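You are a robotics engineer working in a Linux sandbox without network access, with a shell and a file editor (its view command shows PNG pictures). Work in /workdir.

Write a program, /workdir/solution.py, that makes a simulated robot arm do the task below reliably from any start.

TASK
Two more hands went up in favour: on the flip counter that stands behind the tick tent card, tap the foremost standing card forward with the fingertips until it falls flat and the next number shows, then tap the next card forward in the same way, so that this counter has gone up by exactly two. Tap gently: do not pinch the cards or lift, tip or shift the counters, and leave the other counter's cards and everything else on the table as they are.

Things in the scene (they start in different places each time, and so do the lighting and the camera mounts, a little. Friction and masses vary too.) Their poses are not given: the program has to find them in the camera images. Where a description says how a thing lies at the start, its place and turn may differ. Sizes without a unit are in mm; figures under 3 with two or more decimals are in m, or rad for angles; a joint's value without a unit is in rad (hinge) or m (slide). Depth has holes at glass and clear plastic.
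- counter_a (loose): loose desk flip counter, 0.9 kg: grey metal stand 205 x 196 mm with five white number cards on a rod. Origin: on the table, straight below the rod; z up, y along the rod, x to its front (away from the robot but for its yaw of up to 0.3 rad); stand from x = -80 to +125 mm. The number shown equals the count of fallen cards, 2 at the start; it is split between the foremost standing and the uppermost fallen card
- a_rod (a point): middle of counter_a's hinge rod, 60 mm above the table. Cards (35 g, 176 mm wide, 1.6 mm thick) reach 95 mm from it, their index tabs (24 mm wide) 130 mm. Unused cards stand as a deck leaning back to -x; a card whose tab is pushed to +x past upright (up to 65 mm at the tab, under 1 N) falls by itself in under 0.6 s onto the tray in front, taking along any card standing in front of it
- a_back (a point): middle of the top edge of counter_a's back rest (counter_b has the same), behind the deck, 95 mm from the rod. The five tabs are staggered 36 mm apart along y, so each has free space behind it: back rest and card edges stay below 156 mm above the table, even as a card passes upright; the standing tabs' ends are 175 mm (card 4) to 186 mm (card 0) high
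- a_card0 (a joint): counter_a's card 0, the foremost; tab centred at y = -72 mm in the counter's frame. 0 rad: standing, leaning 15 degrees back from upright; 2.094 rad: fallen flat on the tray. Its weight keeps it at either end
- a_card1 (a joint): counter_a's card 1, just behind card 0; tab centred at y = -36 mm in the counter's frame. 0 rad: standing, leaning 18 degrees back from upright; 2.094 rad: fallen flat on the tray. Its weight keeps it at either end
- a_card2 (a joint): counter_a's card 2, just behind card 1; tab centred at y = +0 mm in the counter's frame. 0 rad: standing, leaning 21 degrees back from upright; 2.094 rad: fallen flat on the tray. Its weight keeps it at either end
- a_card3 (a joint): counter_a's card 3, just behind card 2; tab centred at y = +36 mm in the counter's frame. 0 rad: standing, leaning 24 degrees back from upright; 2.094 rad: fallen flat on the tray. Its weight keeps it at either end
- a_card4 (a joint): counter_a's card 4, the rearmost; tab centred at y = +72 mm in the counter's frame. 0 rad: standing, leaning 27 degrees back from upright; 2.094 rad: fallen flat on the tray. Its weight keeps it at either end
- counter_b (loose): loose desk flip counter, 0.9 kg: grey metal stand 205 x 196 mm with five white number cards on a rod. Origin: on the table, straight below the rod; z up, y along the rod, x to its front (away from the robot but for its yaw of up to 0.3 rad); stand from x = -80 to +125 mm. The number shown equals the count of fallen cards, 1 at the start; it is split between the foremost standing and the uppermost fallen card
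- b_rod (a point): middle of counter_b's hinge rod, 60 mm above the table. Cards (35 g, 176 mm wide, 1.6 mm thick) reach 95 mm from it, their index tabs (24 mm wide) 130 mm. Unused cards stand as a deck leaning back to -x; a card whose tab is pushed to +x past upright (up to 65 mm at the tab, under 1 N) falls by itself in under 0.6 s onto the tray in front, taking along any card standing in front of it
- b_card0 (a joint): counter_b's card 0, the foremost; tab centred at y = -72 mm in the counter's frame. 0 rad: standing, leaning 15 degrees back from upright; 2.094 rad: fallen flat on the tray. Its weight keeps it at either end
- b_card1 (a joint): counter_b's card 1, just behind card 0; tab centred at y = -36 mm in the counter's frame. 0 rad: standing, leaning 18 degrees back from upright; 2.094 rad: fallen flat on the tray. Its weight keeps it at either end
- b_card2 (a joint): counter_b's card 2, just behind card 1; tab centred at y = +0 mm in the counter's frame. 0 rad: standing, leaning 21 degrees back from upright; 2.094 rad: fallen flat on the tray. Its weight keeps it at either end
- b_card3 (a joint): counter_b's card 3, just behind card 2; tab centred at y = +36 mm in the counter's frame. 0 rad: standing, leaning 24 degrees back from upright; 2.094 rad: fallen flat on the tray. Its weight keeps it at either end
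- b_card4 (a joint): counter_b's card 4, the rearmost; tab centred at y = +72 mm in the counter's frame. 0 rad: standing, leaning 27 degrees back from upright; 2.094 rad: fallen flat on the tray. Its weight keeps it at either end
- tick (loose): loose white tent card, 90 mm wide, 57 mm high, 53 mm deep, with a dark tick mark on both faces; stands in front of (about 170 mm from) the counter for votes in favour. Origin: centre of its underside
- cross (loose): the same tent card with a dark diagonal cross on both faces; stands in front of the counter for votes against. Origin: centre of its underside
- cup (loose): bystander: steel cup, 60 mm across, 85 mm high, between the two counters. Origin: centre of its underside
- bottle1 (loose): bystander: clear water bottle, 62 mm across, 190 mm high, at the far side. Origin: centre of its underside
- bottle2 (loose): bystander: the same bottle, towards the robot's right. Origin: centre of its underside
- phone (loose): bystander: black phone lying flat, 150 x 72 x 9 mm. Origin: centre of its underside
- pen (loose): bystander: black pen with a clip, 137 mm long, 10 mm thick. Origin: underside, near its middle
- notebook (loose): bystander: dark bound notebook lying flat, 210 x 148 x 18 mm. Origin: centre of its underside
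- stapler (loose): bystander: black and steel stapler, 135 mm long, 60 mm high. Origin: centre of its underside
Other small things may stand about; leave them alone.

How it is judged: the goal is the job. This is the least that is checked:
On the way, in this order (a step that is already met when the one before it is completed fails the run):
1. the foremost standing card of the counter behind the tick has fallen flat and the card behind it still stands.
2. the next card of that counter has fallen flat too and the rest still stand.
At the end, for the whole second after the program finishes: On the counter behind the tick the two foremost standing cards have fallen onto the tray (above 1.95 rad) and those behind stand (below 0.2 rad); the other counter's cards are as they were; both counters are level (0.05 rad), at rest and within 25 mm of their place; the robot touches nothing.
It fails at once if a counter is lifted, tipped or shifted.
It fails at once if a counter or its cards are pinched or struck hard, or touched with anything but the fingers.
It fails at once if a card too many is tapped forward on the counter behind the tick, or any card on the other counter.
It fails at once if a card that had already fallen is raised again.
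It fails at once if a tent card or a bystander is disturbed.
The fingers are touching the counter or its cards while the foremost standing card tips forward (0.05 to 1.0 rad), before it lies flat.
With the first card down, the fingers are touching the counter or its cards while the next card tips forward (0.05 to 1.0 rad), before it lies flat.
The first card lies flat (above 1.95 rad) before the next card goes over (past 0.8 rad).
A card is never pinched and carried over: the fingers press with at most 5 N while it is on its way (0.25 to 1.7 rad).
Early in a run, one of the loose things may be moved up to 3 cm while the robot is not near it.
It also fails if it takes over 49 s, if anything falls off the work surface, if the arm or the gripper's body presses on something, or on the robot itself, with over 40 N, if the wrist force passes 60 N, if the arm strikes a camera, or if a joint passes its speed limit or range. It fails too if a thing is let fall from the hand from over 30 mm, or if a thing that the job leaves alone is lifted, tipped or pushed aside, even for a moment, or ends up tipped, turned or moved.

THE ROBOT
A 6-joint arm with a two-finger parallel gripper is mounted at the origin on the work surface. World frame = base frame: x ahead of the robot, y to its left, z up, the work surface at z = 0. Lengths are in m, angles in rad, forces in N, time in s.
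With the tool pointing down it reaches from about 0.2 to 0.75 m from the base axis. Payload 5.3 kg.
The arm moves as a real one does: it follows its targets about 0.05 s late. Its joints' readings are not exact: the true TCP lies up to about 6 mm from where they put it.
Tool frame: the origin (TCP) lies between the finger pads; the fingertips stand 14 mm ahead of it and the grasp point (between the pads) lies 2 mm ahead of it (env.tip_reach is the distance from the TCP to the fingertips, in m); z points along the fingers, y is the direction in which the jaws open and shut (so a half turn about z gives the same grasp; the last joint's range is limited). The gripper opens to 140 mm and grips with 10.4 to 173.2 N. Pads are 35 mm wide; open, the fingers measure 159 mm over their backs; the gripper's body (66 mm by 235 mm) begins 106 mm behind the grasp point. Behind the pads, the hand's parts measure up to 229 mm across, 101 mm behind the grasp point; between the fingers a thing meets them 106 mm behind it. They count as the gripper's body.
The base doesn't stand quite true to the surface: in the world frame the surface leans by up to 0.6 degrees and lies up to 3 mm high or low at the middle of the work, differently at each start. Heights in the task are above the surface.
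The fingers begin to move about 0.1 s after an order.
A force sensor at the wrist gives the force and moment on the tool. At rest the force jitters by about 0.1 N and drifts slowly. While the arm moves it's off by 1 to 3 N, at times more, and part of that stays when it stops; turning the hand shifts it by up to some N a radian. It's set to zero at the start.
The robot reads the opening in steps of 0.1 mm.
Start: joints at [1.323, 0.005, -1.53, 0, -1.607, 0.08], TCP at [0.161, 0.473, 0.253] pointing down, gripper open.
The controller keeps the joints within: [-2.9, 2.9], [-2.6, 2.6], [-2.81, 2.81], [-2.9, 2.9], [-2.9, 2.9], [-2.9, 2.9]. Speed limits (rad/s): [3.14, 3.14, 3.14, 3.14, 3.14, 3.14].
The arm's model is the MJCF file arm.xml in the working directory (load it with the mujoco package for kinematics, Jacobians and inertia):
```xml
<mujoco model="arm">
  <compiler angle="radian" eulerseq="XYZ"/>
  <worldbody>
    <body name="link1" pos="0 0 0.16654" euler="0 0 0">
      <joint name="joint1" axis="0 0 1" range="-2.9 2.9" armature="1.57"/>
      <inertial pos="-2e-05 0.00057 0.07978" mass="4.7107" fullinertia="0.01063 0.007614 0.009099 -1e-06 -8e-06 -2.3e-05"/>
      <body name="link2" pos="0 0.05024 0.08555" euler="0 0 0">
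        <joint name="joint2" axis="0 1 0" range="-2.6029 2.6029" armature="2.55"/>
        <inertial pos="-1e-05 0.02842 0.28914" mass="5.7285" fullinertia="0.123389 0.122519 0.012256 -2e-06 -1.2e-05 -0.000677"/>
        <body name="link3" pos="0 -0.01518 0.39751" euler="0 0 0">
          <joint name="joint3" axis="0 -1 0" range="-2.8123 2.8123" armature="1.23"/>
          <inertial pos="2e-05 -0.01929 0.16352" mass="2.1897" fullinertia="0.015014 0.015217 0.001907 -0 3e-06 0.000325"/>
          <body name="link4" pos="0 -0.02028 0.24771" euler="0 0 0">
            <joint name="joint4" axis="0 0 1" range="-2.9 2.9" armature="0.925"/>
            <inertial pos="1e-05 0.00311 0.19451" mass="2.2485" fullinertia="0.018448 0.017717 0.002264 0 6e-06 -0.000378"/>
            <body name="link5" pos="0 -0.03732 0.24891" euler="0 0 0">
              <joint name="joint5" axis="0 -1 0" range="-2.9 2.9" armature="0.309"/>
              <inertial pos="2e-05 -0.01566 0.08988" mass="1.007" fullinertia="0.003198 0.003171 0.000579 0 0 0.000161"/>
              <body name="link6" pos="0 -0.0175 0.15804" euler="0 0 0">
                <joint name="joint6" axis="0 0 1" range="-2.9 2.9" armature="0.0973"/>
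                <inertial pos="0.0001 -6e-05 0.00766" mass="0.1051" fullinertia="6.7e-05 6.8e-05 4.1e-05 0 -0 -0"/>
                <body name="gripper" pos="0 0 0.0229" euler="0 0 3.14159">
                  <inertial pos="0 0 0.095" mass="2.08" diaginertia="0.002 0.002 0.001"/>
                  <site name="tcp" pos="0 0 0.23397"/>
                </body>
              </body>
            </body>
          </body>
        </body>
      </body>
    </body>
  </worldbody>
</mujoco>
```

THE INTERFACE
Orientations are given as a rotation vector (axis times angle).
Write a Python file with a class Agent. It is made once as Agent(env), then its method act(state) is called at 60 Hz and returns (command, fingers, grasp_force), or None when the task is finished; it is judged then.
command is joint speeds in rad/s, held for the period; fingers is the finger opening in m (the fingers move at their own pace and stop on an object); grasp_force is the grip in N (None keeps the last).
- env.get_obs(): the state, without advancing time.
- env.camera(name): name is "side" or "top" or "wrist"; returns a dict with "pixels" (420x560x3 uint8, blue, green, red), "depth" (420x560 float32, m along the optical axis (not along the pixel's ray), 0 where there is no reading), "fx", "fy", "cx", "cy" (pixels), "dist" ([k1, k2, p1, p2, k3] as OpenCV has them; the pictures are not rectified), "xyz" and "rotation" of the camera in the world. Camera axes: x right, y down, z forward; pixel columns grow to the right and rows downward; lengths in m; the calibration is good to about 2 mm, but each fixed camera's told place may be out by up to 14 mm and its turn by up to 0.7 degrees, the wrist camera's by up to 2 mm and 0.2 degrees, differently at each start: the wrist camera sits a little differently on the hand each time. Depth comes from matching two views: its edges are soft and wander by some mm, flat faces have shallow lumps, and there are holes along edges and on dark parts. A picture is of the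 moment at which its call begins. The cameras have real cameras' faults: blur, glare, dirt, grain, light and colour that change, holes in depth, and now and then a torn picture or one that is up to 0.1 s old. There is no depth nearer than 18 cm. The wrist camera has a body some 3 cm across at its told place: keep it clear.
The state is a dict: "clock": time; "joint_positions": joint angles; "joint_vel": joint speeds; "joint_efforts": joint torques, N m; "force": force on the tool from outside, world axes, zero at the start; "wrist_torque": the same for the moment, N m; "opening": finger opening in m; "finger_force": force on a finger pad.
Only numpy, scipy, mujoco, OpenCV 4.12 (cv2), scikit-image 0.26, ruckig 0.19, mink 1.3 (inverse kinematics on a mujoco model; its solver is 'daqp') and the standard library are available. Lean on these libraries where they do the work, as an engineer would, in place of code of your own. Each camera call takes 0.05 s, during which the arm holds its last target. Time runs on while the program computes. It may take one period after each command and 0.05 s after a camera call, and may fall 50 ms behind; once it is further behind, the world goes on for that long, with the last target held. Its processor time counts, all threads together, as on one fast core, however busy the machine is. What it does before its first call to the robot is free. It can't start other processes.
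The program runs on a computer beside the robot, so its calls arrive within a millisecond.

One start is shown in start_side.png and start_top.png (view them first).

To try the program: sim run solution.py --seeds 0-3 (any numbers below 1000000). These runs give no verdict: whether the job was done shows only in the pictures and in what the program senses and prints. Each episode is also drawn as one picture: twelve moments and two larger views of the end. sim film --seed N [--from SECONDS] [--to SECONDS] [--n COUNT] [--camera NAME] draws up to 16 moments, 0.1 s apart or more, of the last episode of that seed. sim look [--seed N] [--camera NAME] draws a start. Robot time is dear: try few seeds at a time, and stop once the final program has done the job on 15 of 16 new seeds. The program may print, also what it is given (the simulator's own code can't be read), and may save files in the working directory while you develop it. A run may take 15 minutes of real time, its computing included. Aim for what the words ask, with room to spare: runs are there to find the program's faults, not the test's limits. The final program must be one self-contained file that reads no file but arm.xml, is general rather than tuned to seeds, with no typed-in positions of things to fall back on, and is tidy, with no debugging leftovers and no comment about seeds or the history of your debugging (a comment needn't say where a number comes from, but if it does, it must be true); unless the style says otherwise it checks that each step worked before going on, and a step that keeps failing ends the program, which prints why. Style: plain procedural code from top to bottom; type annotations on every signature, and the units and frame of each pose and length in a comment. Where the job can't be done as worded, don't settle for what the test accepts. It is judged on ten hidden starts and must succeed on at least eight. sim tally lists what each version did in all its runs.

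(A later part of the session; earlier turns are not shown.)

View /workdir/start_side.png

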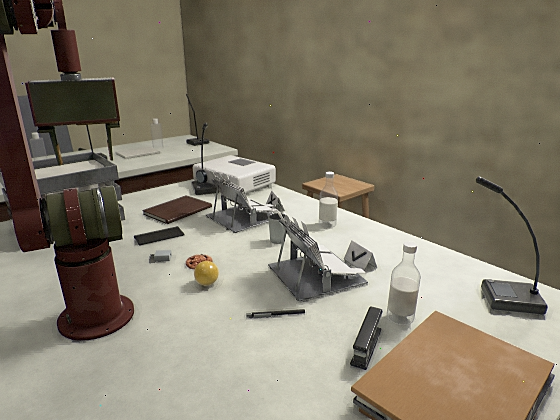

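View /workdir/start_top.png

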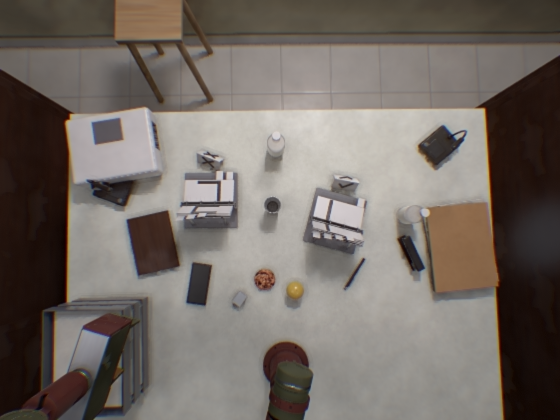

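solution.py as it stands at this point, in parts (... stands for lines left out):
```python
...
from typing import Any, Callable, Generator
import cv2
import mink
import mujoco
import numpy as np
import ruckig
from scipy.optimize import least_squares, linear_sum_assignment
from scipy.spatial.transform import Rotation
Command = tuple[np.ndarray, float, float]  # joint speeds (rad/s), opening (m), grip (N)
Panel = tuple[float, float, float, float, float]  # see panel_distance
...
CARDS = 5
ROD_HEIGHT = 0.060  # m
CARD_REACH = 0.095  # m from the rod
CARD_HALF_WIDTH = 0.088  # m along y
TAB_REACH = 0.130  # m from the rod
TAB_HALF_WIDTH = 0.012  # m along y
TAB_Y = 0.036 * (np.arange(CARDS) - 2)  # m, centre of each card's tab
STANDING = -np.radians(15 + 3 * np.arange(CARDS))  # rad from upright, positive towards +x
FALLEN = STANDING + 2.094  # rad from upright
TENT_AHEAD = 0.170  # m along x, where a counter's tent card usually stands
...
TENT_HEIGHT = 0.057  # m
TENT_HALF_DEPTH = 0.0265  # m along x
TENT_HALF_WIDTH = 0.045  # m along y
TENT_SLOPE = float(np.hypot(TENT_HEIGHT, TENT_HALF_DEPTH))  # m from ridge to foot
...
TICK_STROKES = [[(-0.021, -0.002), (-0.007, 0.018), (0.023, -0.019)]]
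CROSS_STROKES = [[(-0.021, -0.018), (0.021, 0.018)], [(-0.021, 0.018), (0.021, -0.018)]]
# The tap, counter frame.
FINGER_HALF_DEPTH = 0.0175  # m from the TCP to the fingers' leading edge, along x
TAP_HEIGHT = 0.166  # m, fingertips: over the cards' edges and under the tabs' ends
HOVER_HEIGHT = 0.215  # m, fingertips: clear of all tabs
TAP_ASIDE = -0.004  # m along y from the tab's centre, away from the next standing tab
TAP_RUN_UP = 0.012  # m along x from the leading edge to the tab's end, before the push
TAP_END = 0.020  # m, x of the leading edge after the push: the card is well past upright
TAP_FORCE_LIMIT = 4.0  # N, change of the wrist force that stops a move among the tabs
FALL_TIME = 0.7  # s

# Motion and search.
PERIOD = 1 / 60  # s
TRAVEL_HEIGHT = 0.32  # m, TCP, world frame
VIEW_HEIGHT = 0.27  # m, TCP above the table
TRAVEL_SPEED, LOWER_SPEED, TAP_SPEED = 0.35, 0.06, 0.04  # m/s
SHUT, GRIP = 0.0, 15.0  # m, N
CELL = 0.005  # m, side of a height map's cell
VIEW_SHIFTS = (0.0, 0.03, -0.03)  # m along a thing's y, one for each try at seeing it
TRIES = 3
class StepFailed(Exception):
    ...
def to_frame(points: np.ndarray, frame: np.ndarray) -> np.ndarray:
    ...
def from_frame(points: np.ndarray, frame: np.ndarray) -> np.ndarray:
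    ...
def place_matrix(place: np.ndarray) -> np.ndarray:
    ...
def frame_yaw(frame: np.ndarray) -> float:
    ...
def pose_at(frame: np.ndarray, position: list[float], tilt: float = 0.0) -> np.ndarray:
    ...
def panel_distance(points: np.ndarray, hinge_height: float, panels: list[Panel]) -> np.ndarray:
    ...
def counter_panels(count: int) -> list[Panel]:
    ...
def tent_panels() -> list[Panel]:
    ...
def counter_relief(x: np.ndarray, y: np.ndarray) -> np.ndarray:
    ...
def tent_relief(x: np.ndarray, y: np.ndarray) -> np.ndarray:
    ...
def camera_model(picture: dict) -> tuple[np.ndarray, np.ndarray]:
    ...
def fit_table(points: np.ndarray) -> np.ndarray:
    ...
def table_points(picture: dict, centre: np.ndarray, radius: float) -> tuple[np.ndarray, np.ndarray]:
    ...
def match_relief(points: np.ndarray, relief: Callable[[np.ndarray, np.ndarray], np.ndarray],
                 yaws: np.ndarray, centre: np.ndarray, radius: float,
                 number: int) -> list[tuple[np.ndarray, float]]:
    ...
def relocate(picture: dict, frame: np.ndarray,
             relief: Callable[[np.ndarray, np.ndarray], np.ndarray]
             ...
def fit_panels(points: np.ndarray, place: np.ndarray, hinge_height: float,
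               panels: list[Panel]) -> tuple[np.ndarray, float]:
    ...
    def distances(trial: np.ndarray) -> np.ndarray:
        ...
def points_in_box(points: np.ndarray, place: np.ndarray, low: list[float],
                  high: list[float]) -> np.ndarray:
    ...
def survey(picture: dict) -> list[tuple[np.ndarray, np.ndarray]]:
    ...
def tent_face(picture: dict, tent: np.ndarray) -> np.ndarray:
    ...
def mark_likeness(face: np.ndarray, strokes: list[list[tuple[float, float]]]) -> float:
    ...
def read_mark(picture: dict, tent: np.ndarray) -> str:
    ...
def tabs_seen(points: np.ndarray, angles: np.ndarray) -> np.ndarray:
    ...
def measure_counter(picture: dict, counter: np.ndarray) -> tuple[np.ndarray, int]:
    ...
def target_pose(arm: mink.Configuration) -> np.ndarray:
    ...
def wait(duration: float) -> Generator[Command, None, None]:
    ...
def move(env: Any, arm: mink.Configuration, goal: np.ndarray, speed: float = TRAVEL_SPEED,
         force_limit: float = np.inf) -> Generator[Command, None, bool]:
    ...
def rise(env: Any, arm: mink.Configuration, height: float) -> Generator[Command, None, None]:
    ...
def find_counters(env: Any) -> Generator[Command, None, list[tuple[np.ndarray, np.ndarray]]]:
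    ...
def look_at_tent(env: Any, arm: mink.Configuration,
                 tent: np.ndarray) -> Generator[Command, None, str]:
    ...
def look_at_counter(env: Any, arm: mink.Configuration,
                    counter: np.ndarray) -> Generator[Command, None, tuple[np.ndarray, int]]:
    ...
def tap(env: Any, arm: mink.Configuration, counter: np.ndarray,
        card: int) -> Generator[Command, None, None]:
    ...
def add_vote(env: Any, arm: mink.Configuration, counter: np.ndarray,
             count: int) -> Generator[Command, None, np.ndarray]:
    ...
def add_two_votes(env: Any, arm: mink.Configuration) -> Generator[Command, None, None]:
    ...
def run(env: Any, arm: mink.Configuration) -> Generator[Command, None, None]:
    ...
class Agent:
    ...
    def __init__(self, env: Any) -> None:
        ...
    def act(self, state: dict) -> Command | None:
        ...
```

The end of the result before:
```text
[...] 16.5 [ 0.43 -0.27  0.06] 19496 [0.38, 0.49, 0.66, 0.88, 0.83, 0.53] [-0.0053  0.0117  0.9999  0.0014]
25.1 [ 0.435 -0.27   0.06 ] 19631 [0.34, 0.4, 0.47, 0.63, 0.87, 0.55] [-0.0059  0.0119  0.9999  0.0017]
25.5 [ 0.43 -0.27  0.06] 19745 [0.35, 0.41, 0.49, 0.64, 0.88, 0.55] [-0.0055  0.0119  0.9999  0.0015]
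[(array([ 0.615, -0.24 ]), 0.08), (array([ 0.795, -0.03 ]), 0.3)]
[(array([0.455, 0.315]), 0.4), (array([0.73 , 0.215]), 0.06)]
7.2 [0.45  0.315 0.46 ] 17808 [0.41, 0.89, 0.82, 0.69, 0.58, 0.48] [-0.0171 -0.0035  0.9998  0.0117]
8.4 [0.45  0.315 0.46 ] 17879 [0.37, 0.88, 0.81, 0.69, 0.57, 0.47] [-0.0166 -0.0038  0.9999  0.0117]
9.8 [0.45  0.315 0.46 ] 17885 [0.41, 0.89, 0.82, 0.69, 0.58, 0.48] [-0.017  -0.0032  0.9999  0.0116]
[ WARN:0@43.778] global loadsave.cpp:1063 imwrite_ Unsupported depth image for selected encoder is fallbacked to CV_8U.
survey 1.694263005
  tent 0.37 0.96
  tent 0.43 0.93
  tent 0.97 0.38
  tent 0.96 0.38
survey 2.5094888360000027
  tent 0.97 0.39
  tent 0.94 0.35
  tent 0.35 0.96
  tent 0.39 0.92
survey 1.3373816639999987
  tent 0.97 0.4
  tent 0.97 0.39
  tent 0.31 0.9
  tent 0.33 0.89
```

```bash
cd /workdir; sim run dev/logged.py --seeds 6,11,15 || true
```

```text
seed 6: ran (26.49 s, 2.88 s of it while the program computed)
  peaks (forces smoothed over 0.04 s; joint_speed as a share of its limit): {'wrist_N': 3.5, 'joint_speed': 0.41}
  printed:
       like 0.96   like 0.40
       like 0.32   like 0.95
    the counter behind the tick is at [0.458 0.315] m and shows 1
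       guarded t=8.9-10.5 max dF 2.25 pad 0.00
       guarded t=10.5-12.9 max dF 2.16 pad 0.00
    card 1 lies flat; the counter shows 2
       guarded t=17.3-18.9 max dF 2.02 pad 0.00
       guarded t=18.9-21.5 max dF 2.00 pad 0.00
    card 2 lies flat; the counter shows 3
    done: the counter went from 1 to 3
    /workdir/data/r_1799217440809.pkl
seed 11: ran (26.57 s, 3.02 s of it while the program computed)
  peaks (forces smoothed over 0.04 s; joint_speed as a share of its limit): {'wrist_N': 3.26, 'joint_speed': 0.44}
  printed:
       like 0.97   like 0.40
       like 0.37   like 0.96
    the counter behind the tick is at [0.577 0.089] m and shows 2
       guarded t=8.7-10.3 max dF 1.89 pad 0.00
       guarded t=10.3-12.9 max dF 1.73 pad 0.00
    card 2 lies flat; the counter shows 3
       guarded t=17.4-19.0 max dF 1.60 pad 0.00
       guarded t=19.0-21.8 max dF 1.68 pad 0.00
    card 3 lies flat; the counter shows 4
    done: the counter went from 2 to 4
    /workdir/data/r_1799217441886.pkl
seed 15: ran (27.57 s, 3.15 s of it while the program computed)
  peaks (forces smoothed over 0.04 s; joint_speed as a share of its limit): {'wrist_N': 3.25, 'joint_speed': 0.42}
  printed:
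       like 0.35   like 0.91
       like 0.92   like 0.45
    the counter behind the tick is at [ 0.54  -0.138] m and shows 1
       guarded t=9.7-11.3 max dF 1.93 pad 0.00
       guarded t=11.3-13.7 max dF 1.37 pad 0.00
    card 1 lies flat; the counter shows 2
       guarded t=18.4-19.9 max dF 2.76 pad 0.00
       guarded t=19.9-22.5 max dF 1.57 pad 0.00
    card 2 lies flat; the counter shows 3
    done: the counter went from 1 to 3
    /workdir/data/r_1799217442632.pkl
seed 6 drawn, picture: /workdir/pics/film_9_6.png
seed 11 drawn, picture: /workdir/pics/film_9_11.png
seed 15 drawn, picture: /workdir/pics/film_9_15.png
3 run
```

```bash
cd /workdir; sim film --seed 15 --from 20.0 --to 23.0 --n 12 --camera wrist;  sim film --seed 15 --from 11.4 --to 14.0 --n 12 --camera side
```

```text
picture: /workdir/pics/part_0_15.png
picture: /workdir/pics/part_1_15.png
```

View /workdir/pics/part_0_15.png

View /workdir/pics/part_1_15.png

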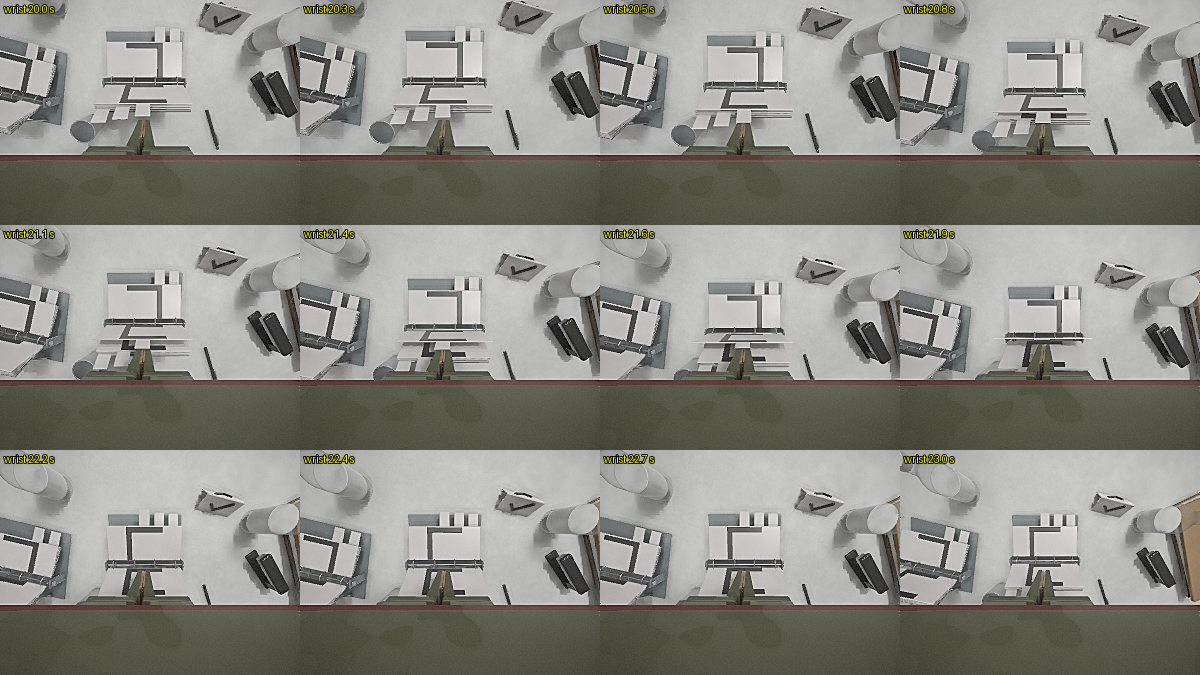

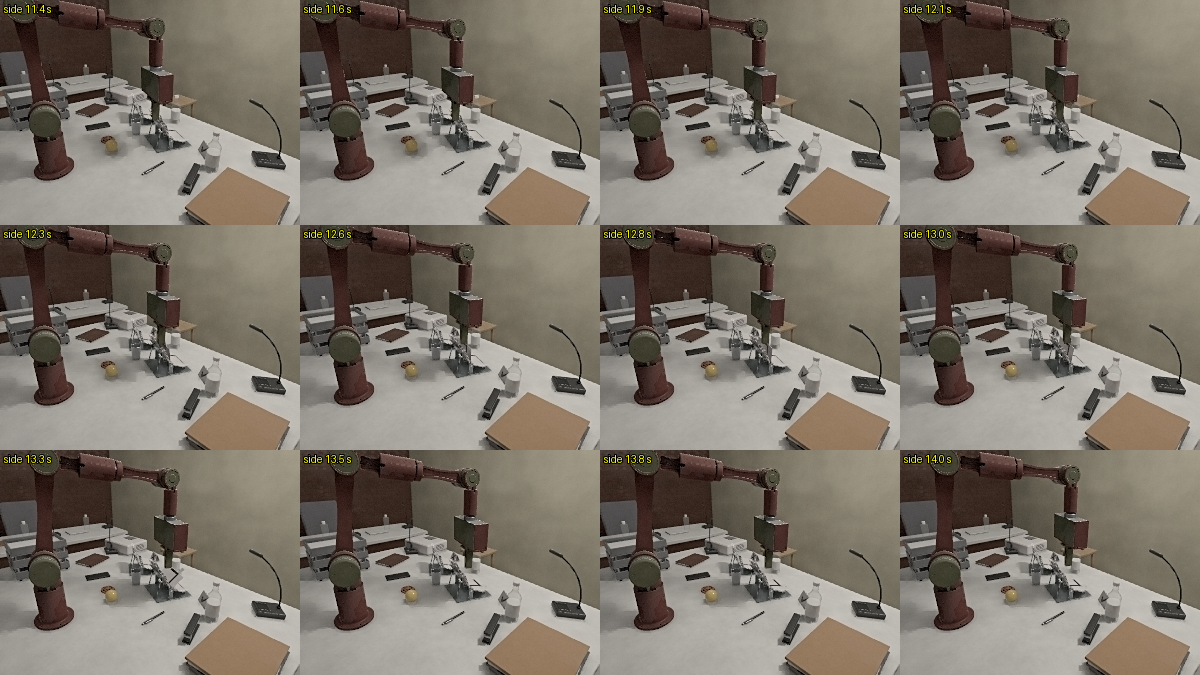

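```bash
cd /workdir; sed -i '/FALL_TIME/d; s/^TAP_FORCE_LIMIT = 4.0/TAP_FORCE_LIMIT = 4.5/' solution.py; awk 'length>102' solution.py; sim run solution.py --seeds 100-103
```

```text
    free = yield from move(env, arm, pose_at(counter, [start_x, y, low]), LOWER_SPEED, TAP_FORCE_LIMIT)
        free = yield from move(env, arm, pose_at(counter, [end_x, y, low]), TAP_SPEED, TAP_FORCE_LIMIT)
seed 100: ran (26.97 s, 2.62 s of it while the program computed)
  peaks (forces smoothed over 0.04 s; joint_speed as a share of its limit): {'wrist_N': 2.74, 'joint_speed': 0.37}
  printed:
    the counter behind the tick is at [0.484 0.278] m and shows 2
    card 2 lies flat; the counter shows 3
    card 3 lies flat; the counter shows 4
    done: the counter went from 2 to 4
seed 101: ran (26.07 s, 3.58 s of it while the program computed)
  peaks (forces smoothed over 0.04 s; joint_speed as a share of its limit): {'wrist_N': 3.44, 'joint_speed': 0.39}
  printed:
    the counter behind the tick is at [0.509 0.16 ] m and shows 1
    card 1 lies flat; the counter shows 2
    card 2 lies flat; the counter shows 3
    done: the counter went from 1 to 3
seed 102: ran (25.38 s, 3.3 s of it while the program computed)
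  peaks (forces smoothed over 0.04 s; joint_speed as a share of its limit): {'wrist_N': 3.24, 'joint_speed': 0.39}
  printed:
    the counter behind the tick is at [ 0.531 -0.149] m and shows 1
    card 1 lies flat; the counter shows 2
    card 2 lies flat; the counter shows 3
    done: the counter went from 1 to 3
seed 103: ran (25.4 s, 2.93 s of it while the program computed)
  peaks (forces smoothed over 0.04 s; joint_speed as a share of its limit): {'wrist_N': 2.64, 'joint_speed': 0.39}
  printed:
    the counter behind the tick is at [ 0.499 -0.128] m and shows 2
    card 2 lies flat; the counter shows 3
    card 3 lies flat; the counter shows 4
    done: the counter went from 2 to 4
seed 100 drawn, picture: /workdir/pics/film_13_100.png
seed 101 drawn, picture: /workdir/pics/film_13_101.png
seed 102 drawn, picture: /workdir/pics/film_13_102.png
seed 103 drawn, picture: /workdir/pics/film_13_103.png
4 run
```

```bash
cd /workdir; sim run solution.py --seeds 104-109 | grep -v drawn
```

```text
seed 104: ran (25.62 s, 2.85 s of it while the program computed)
  peaks (forces smoothed over 0.04 s; joint_speed as a share of its limit): {'wrist_N': 3.37, 'joint_speed': 0.37}
  printed:
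    the counter behind the tick is at [0.553 0.159] m and shows 2
    card 2 lies flat; the counter shows 3
    card 3 lies flat; the counter shows 4
    done: the counter went from 2 to 4
seed 105: ran (25.57 s, 2.92 s of it while the program computed)
  peaks (forces smoothed over 0.04 s; joint_speed as a share of its limit): {'wrist_N': 3.23, 'joint_speed': 0.36}
  printed:
    the counter behind the tick is at [ 0.492 -0.18 ] m and shows 1
    card 1 lies flat; the counter shows 2
    card 2 lies flat; the counter shows 3
    done: the counter went from 1 to 3
seed 106: ran (25.18 s, 2.7 s of it while the program computed)
  peaks (forces smoothed over 0.04 s; joint_speed as a share of its limit): {'wrist_N': 3.33, 'joint_speed': 0.38}
  printed:
    the counter behind the tick is at [0.484 0.287] m and shows 1
    card 1 lies flat; the counter shows 2
    card 2 lies flat; the counter shows 3
    done: the counter went from 1 to 3
seed 107: ran (26.7 s, 2.85 s of it while the program computed)
  peaks (forces smoothed over 0.04 s; joint_speed as a share of its limit): {'wrist_N': 2.92, 'joint_speed': 0.6}
  printed:
    the counter behind the tick is at [0.539 0.215] m and shows 2
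    card 2 lies flat; the counter shows 3
    card 3 lies flat; the counter shows 4
    done: the counter went from 2 to 4
seed 108: ran (25.52 s, 3.1 s of it while the program computed)
  peaks (forces smoothed over 0.04 s; joint_speed as a share of its limit): {'wrist_N': 2.86, 'joint_speed': 0.38}
  printed:
    the counter behind the tick is at [0.499 0.228] m and shows 1
    card 1 lies flat; the counter shows 2
    card 2 lies flat; the counter shows 3
    done: the counter went from 1 to 3
seed 109: ran (25.72 s, 3.09 s of it while the program computed)
  peaks (forces smoothed over 0.04 s; joint_speed as a share of its limit): {'wrist_N': 3.25, 'joint_speed': 0.4}
  printed:
    the counter behind the tick is at [ 0.51  -0.204] m and shows 2
    card 2 lies flat; the counter shows 3
    card 3 lies flat; the counter shows 4
    done: the counter went from 2 to 4
6 run
```

```bash
cd /workdir; sim run solution.py --seeds 110-115 | grep -v drawn; python -c "
import cv2,glob,numpy as np
ims=[cv2.imread(glob.glob(f'pics/film_*_{s}.png')[0])[675:] for s in range(100,116)]
ims=[np.hstack([i[:290,140:460],cv2.resize(i[110:330,720:1080],None,fx=290/220,fy=290/220)[:290]]) for i in ims]
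for k in (0,1): cv2.imwrite(f'/tmp/e{k}.png',np.vstack([np.hstack(ims[j:j+2]) for j in range(8*k,8*k+8,2)]))"; sim tally
```

View /tmp/e0.png

View /tmp/e1.png

```text
seed 110: ran (26.51 s, 3.54 s of it while the program computed)
  peaks (forces smoothed over 0.04 s; joint_speed as a share of its limit): {'wrist_N': 2.86, 'joint_speed': 0.39}
  printed:
    the counter behind the tick is at [ 0.51  -0.187] m and shows 2
    card 2 lies flat; the counter shows 3
    card 3 lies flat; the counter shows 4
    done: the counter went from 2 to 4
seed 111: ran (25.12 s, 3.44 s of it while the program computed)
  peaks (forces smoothed over 0.04 s; joint_speed as a share of its limit): {'wrist_N': 3.35, 'joint_speed': 0.35}
  printed:
    the counter behind the tick is at [ 0.546 -0.238] m and shows 1
    card 1 lies flat; the counter shows 2
    card 2 lies flat; the counter shows 3
    done: the counter went from 1 to 3
seed 112: ran (26.01 s, 3.46 s of it while the program computed)
  peaks (forces smoothed over 0.04 s; joint_speed as a share of its limit): {'wrist_N': 2.66, 'joint_speed': 0.37}
  printed:
    the counter behind the tick is at [0.479 0.232] m and shows 2
    card 2 lies flat; the counter shows 3
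    card 3 lies flat; the counter shows 4
    done: the counter went from 2 to 4
seed 113: ran (26.63 s, 3.83 s of it while the program computed)
  peaks (forces smoothed over 0.04 s; joint_speed as a share of its limit): {'wrist_N': 3.2, 'joint_speed': 0.38}
  printed:
    the counter behind the tick is at [ 0.487 -0.257] m and shows 2
    card 2 lies flat; the counter shows 3
    card 3 lies flat; the counter shows 4
    done: the counter went from 2 to 4
seed 114: ran (24.96 s, 2.04 s of it while the program computed)
  peaks (forces smoothed over 0.04 s; joint_speed as a share of its limit): {'wrist_N': 2.78, 'joint_speed': 0.7}
  printed:
    the counter behind the tick is at [ 0.5   -0.235] m and shows 2
    card 2 lies flat; the counter shows 3
    card 3 lies flat; the counter shows 4
    done: the counter went from 2 to 4
seed 115: ran (24.9 s, 2.52 s of it while the program computed)
  peaks (forces smoothed over 0.04 s; joint_speed as a share of its limit): {'wrist_N': 3.27, 'joint_speed': 0.4}
  printed:
    the counter behind the tick is at [0.508 0.211] m and shows 1
    card 1 lies flat; the counter shows 2
    card 2 lies flat; the counter shows 3
    done: the counter went from 1 to 3
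6 run
version 1, dev/grab.py: 1 runs, on seeds 0; peak wrist force 0 N, highest fall 0 mm, largest shift of a thing to be left alone 0 mm
version 2, dev/collect.py: 3 runs, on seeds 9-11; peak wrist force 3 N, highest fall 0 mm, largest shift of a thing to be left alone 0 mm
version 3, dev/logged.py: 2 runs, on seeds 6-7; peak wrist force 4 N, highest fall 0 mm, largest shift of a thing to be left alone 0 mm
version 4, dev/logged.py: 3 runs, on seeds 6,11,15; peak wrist force 4 N, highest fall 0 mm, largest shift of a thing to be left alone 0 mm
version 5, solution.py as it stands: 16 runs, on seeds 100-115; peak wrist force 3 N, highest fall 0 mm, largest shift of a thing to be left alone 0 mm
```

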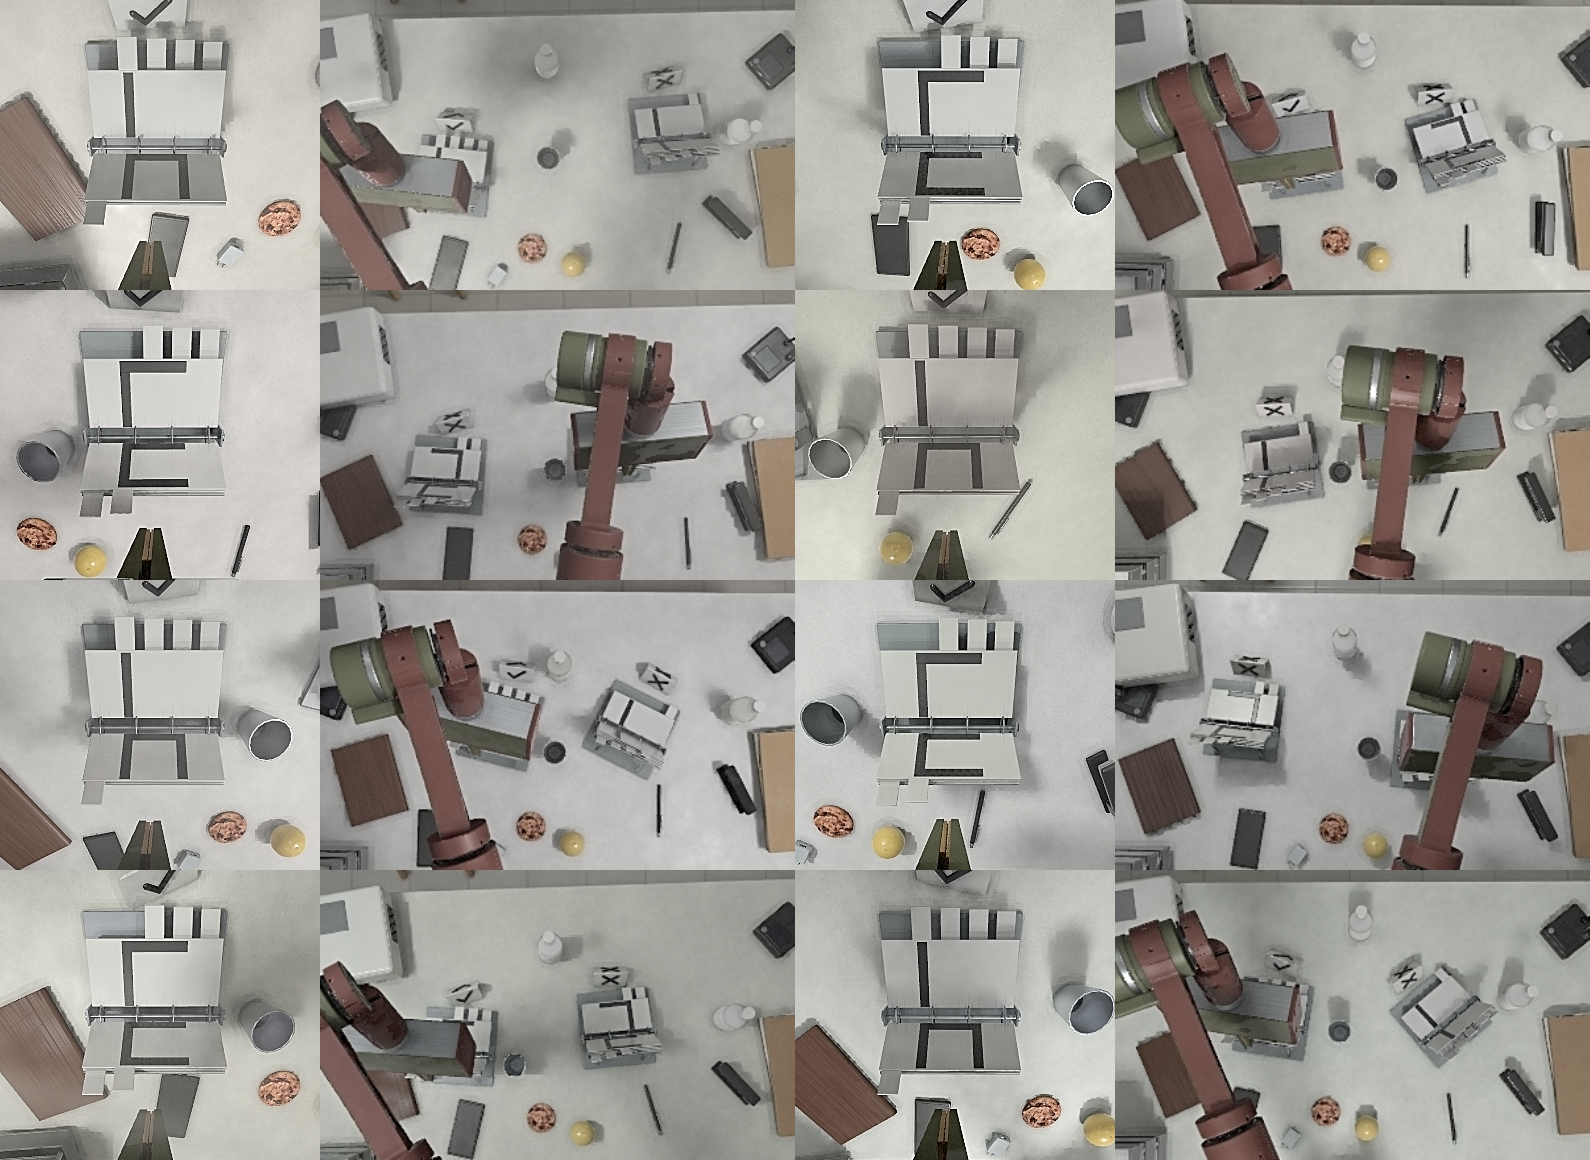

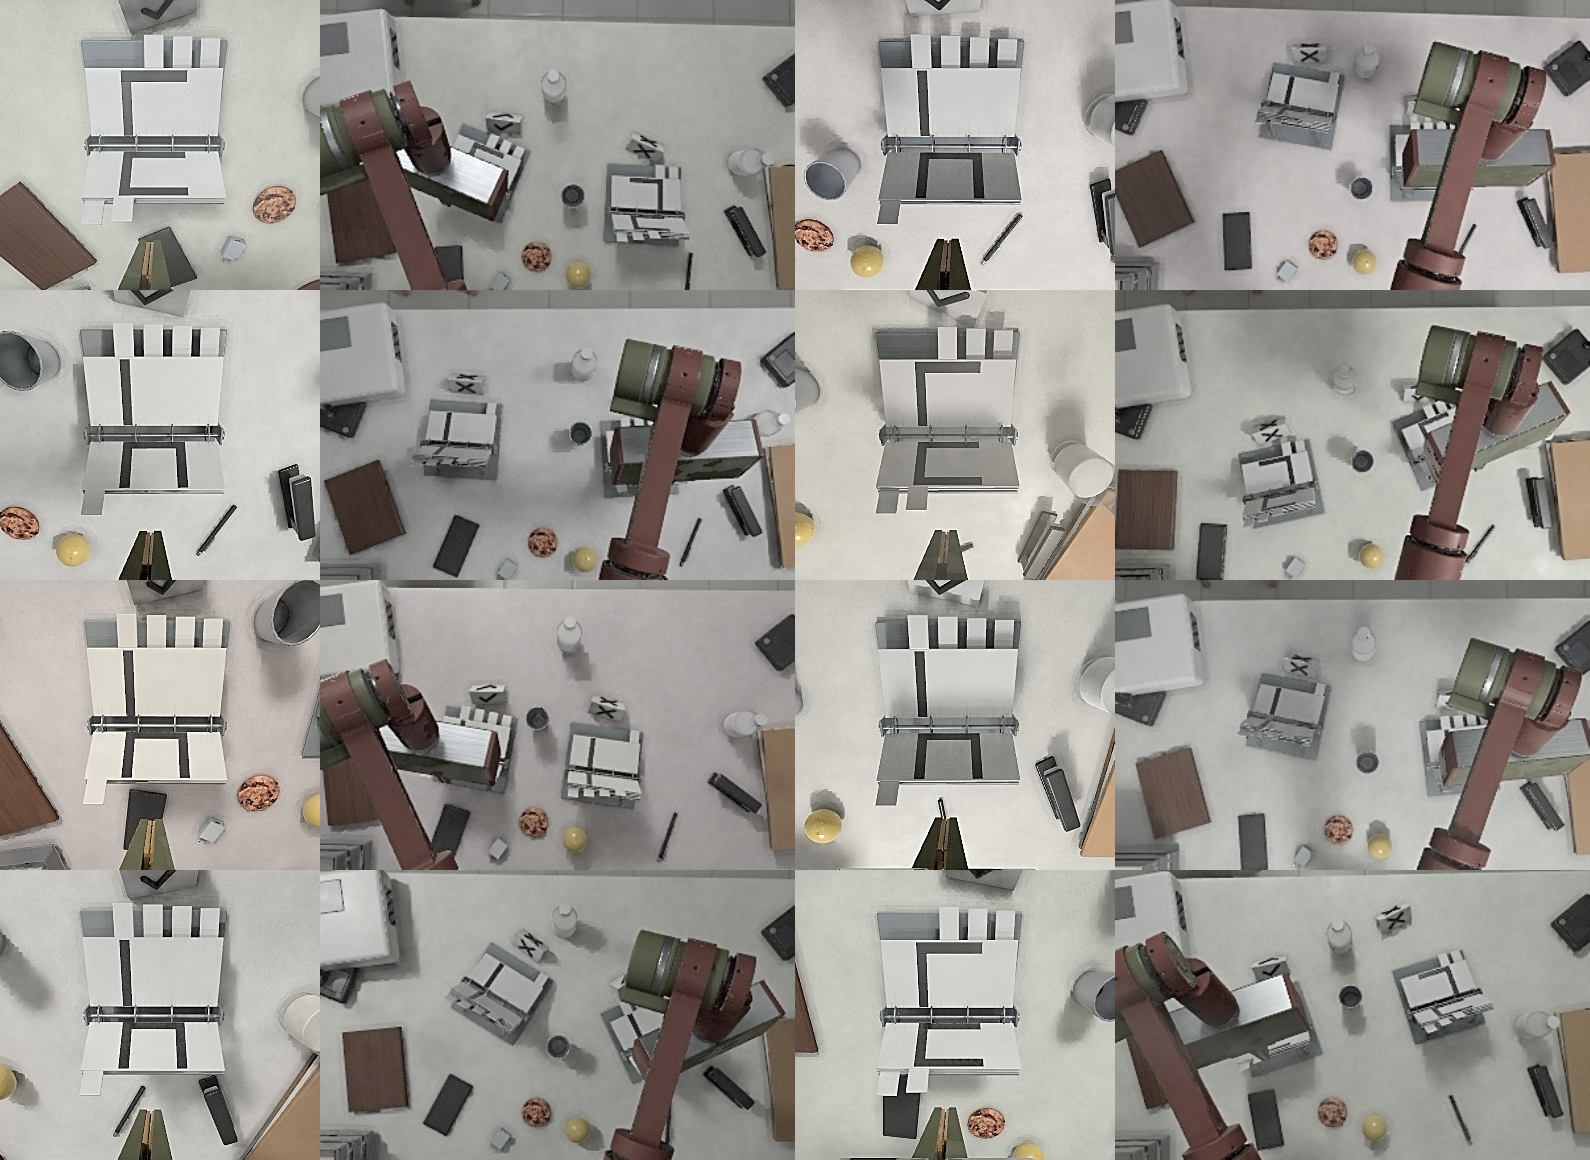

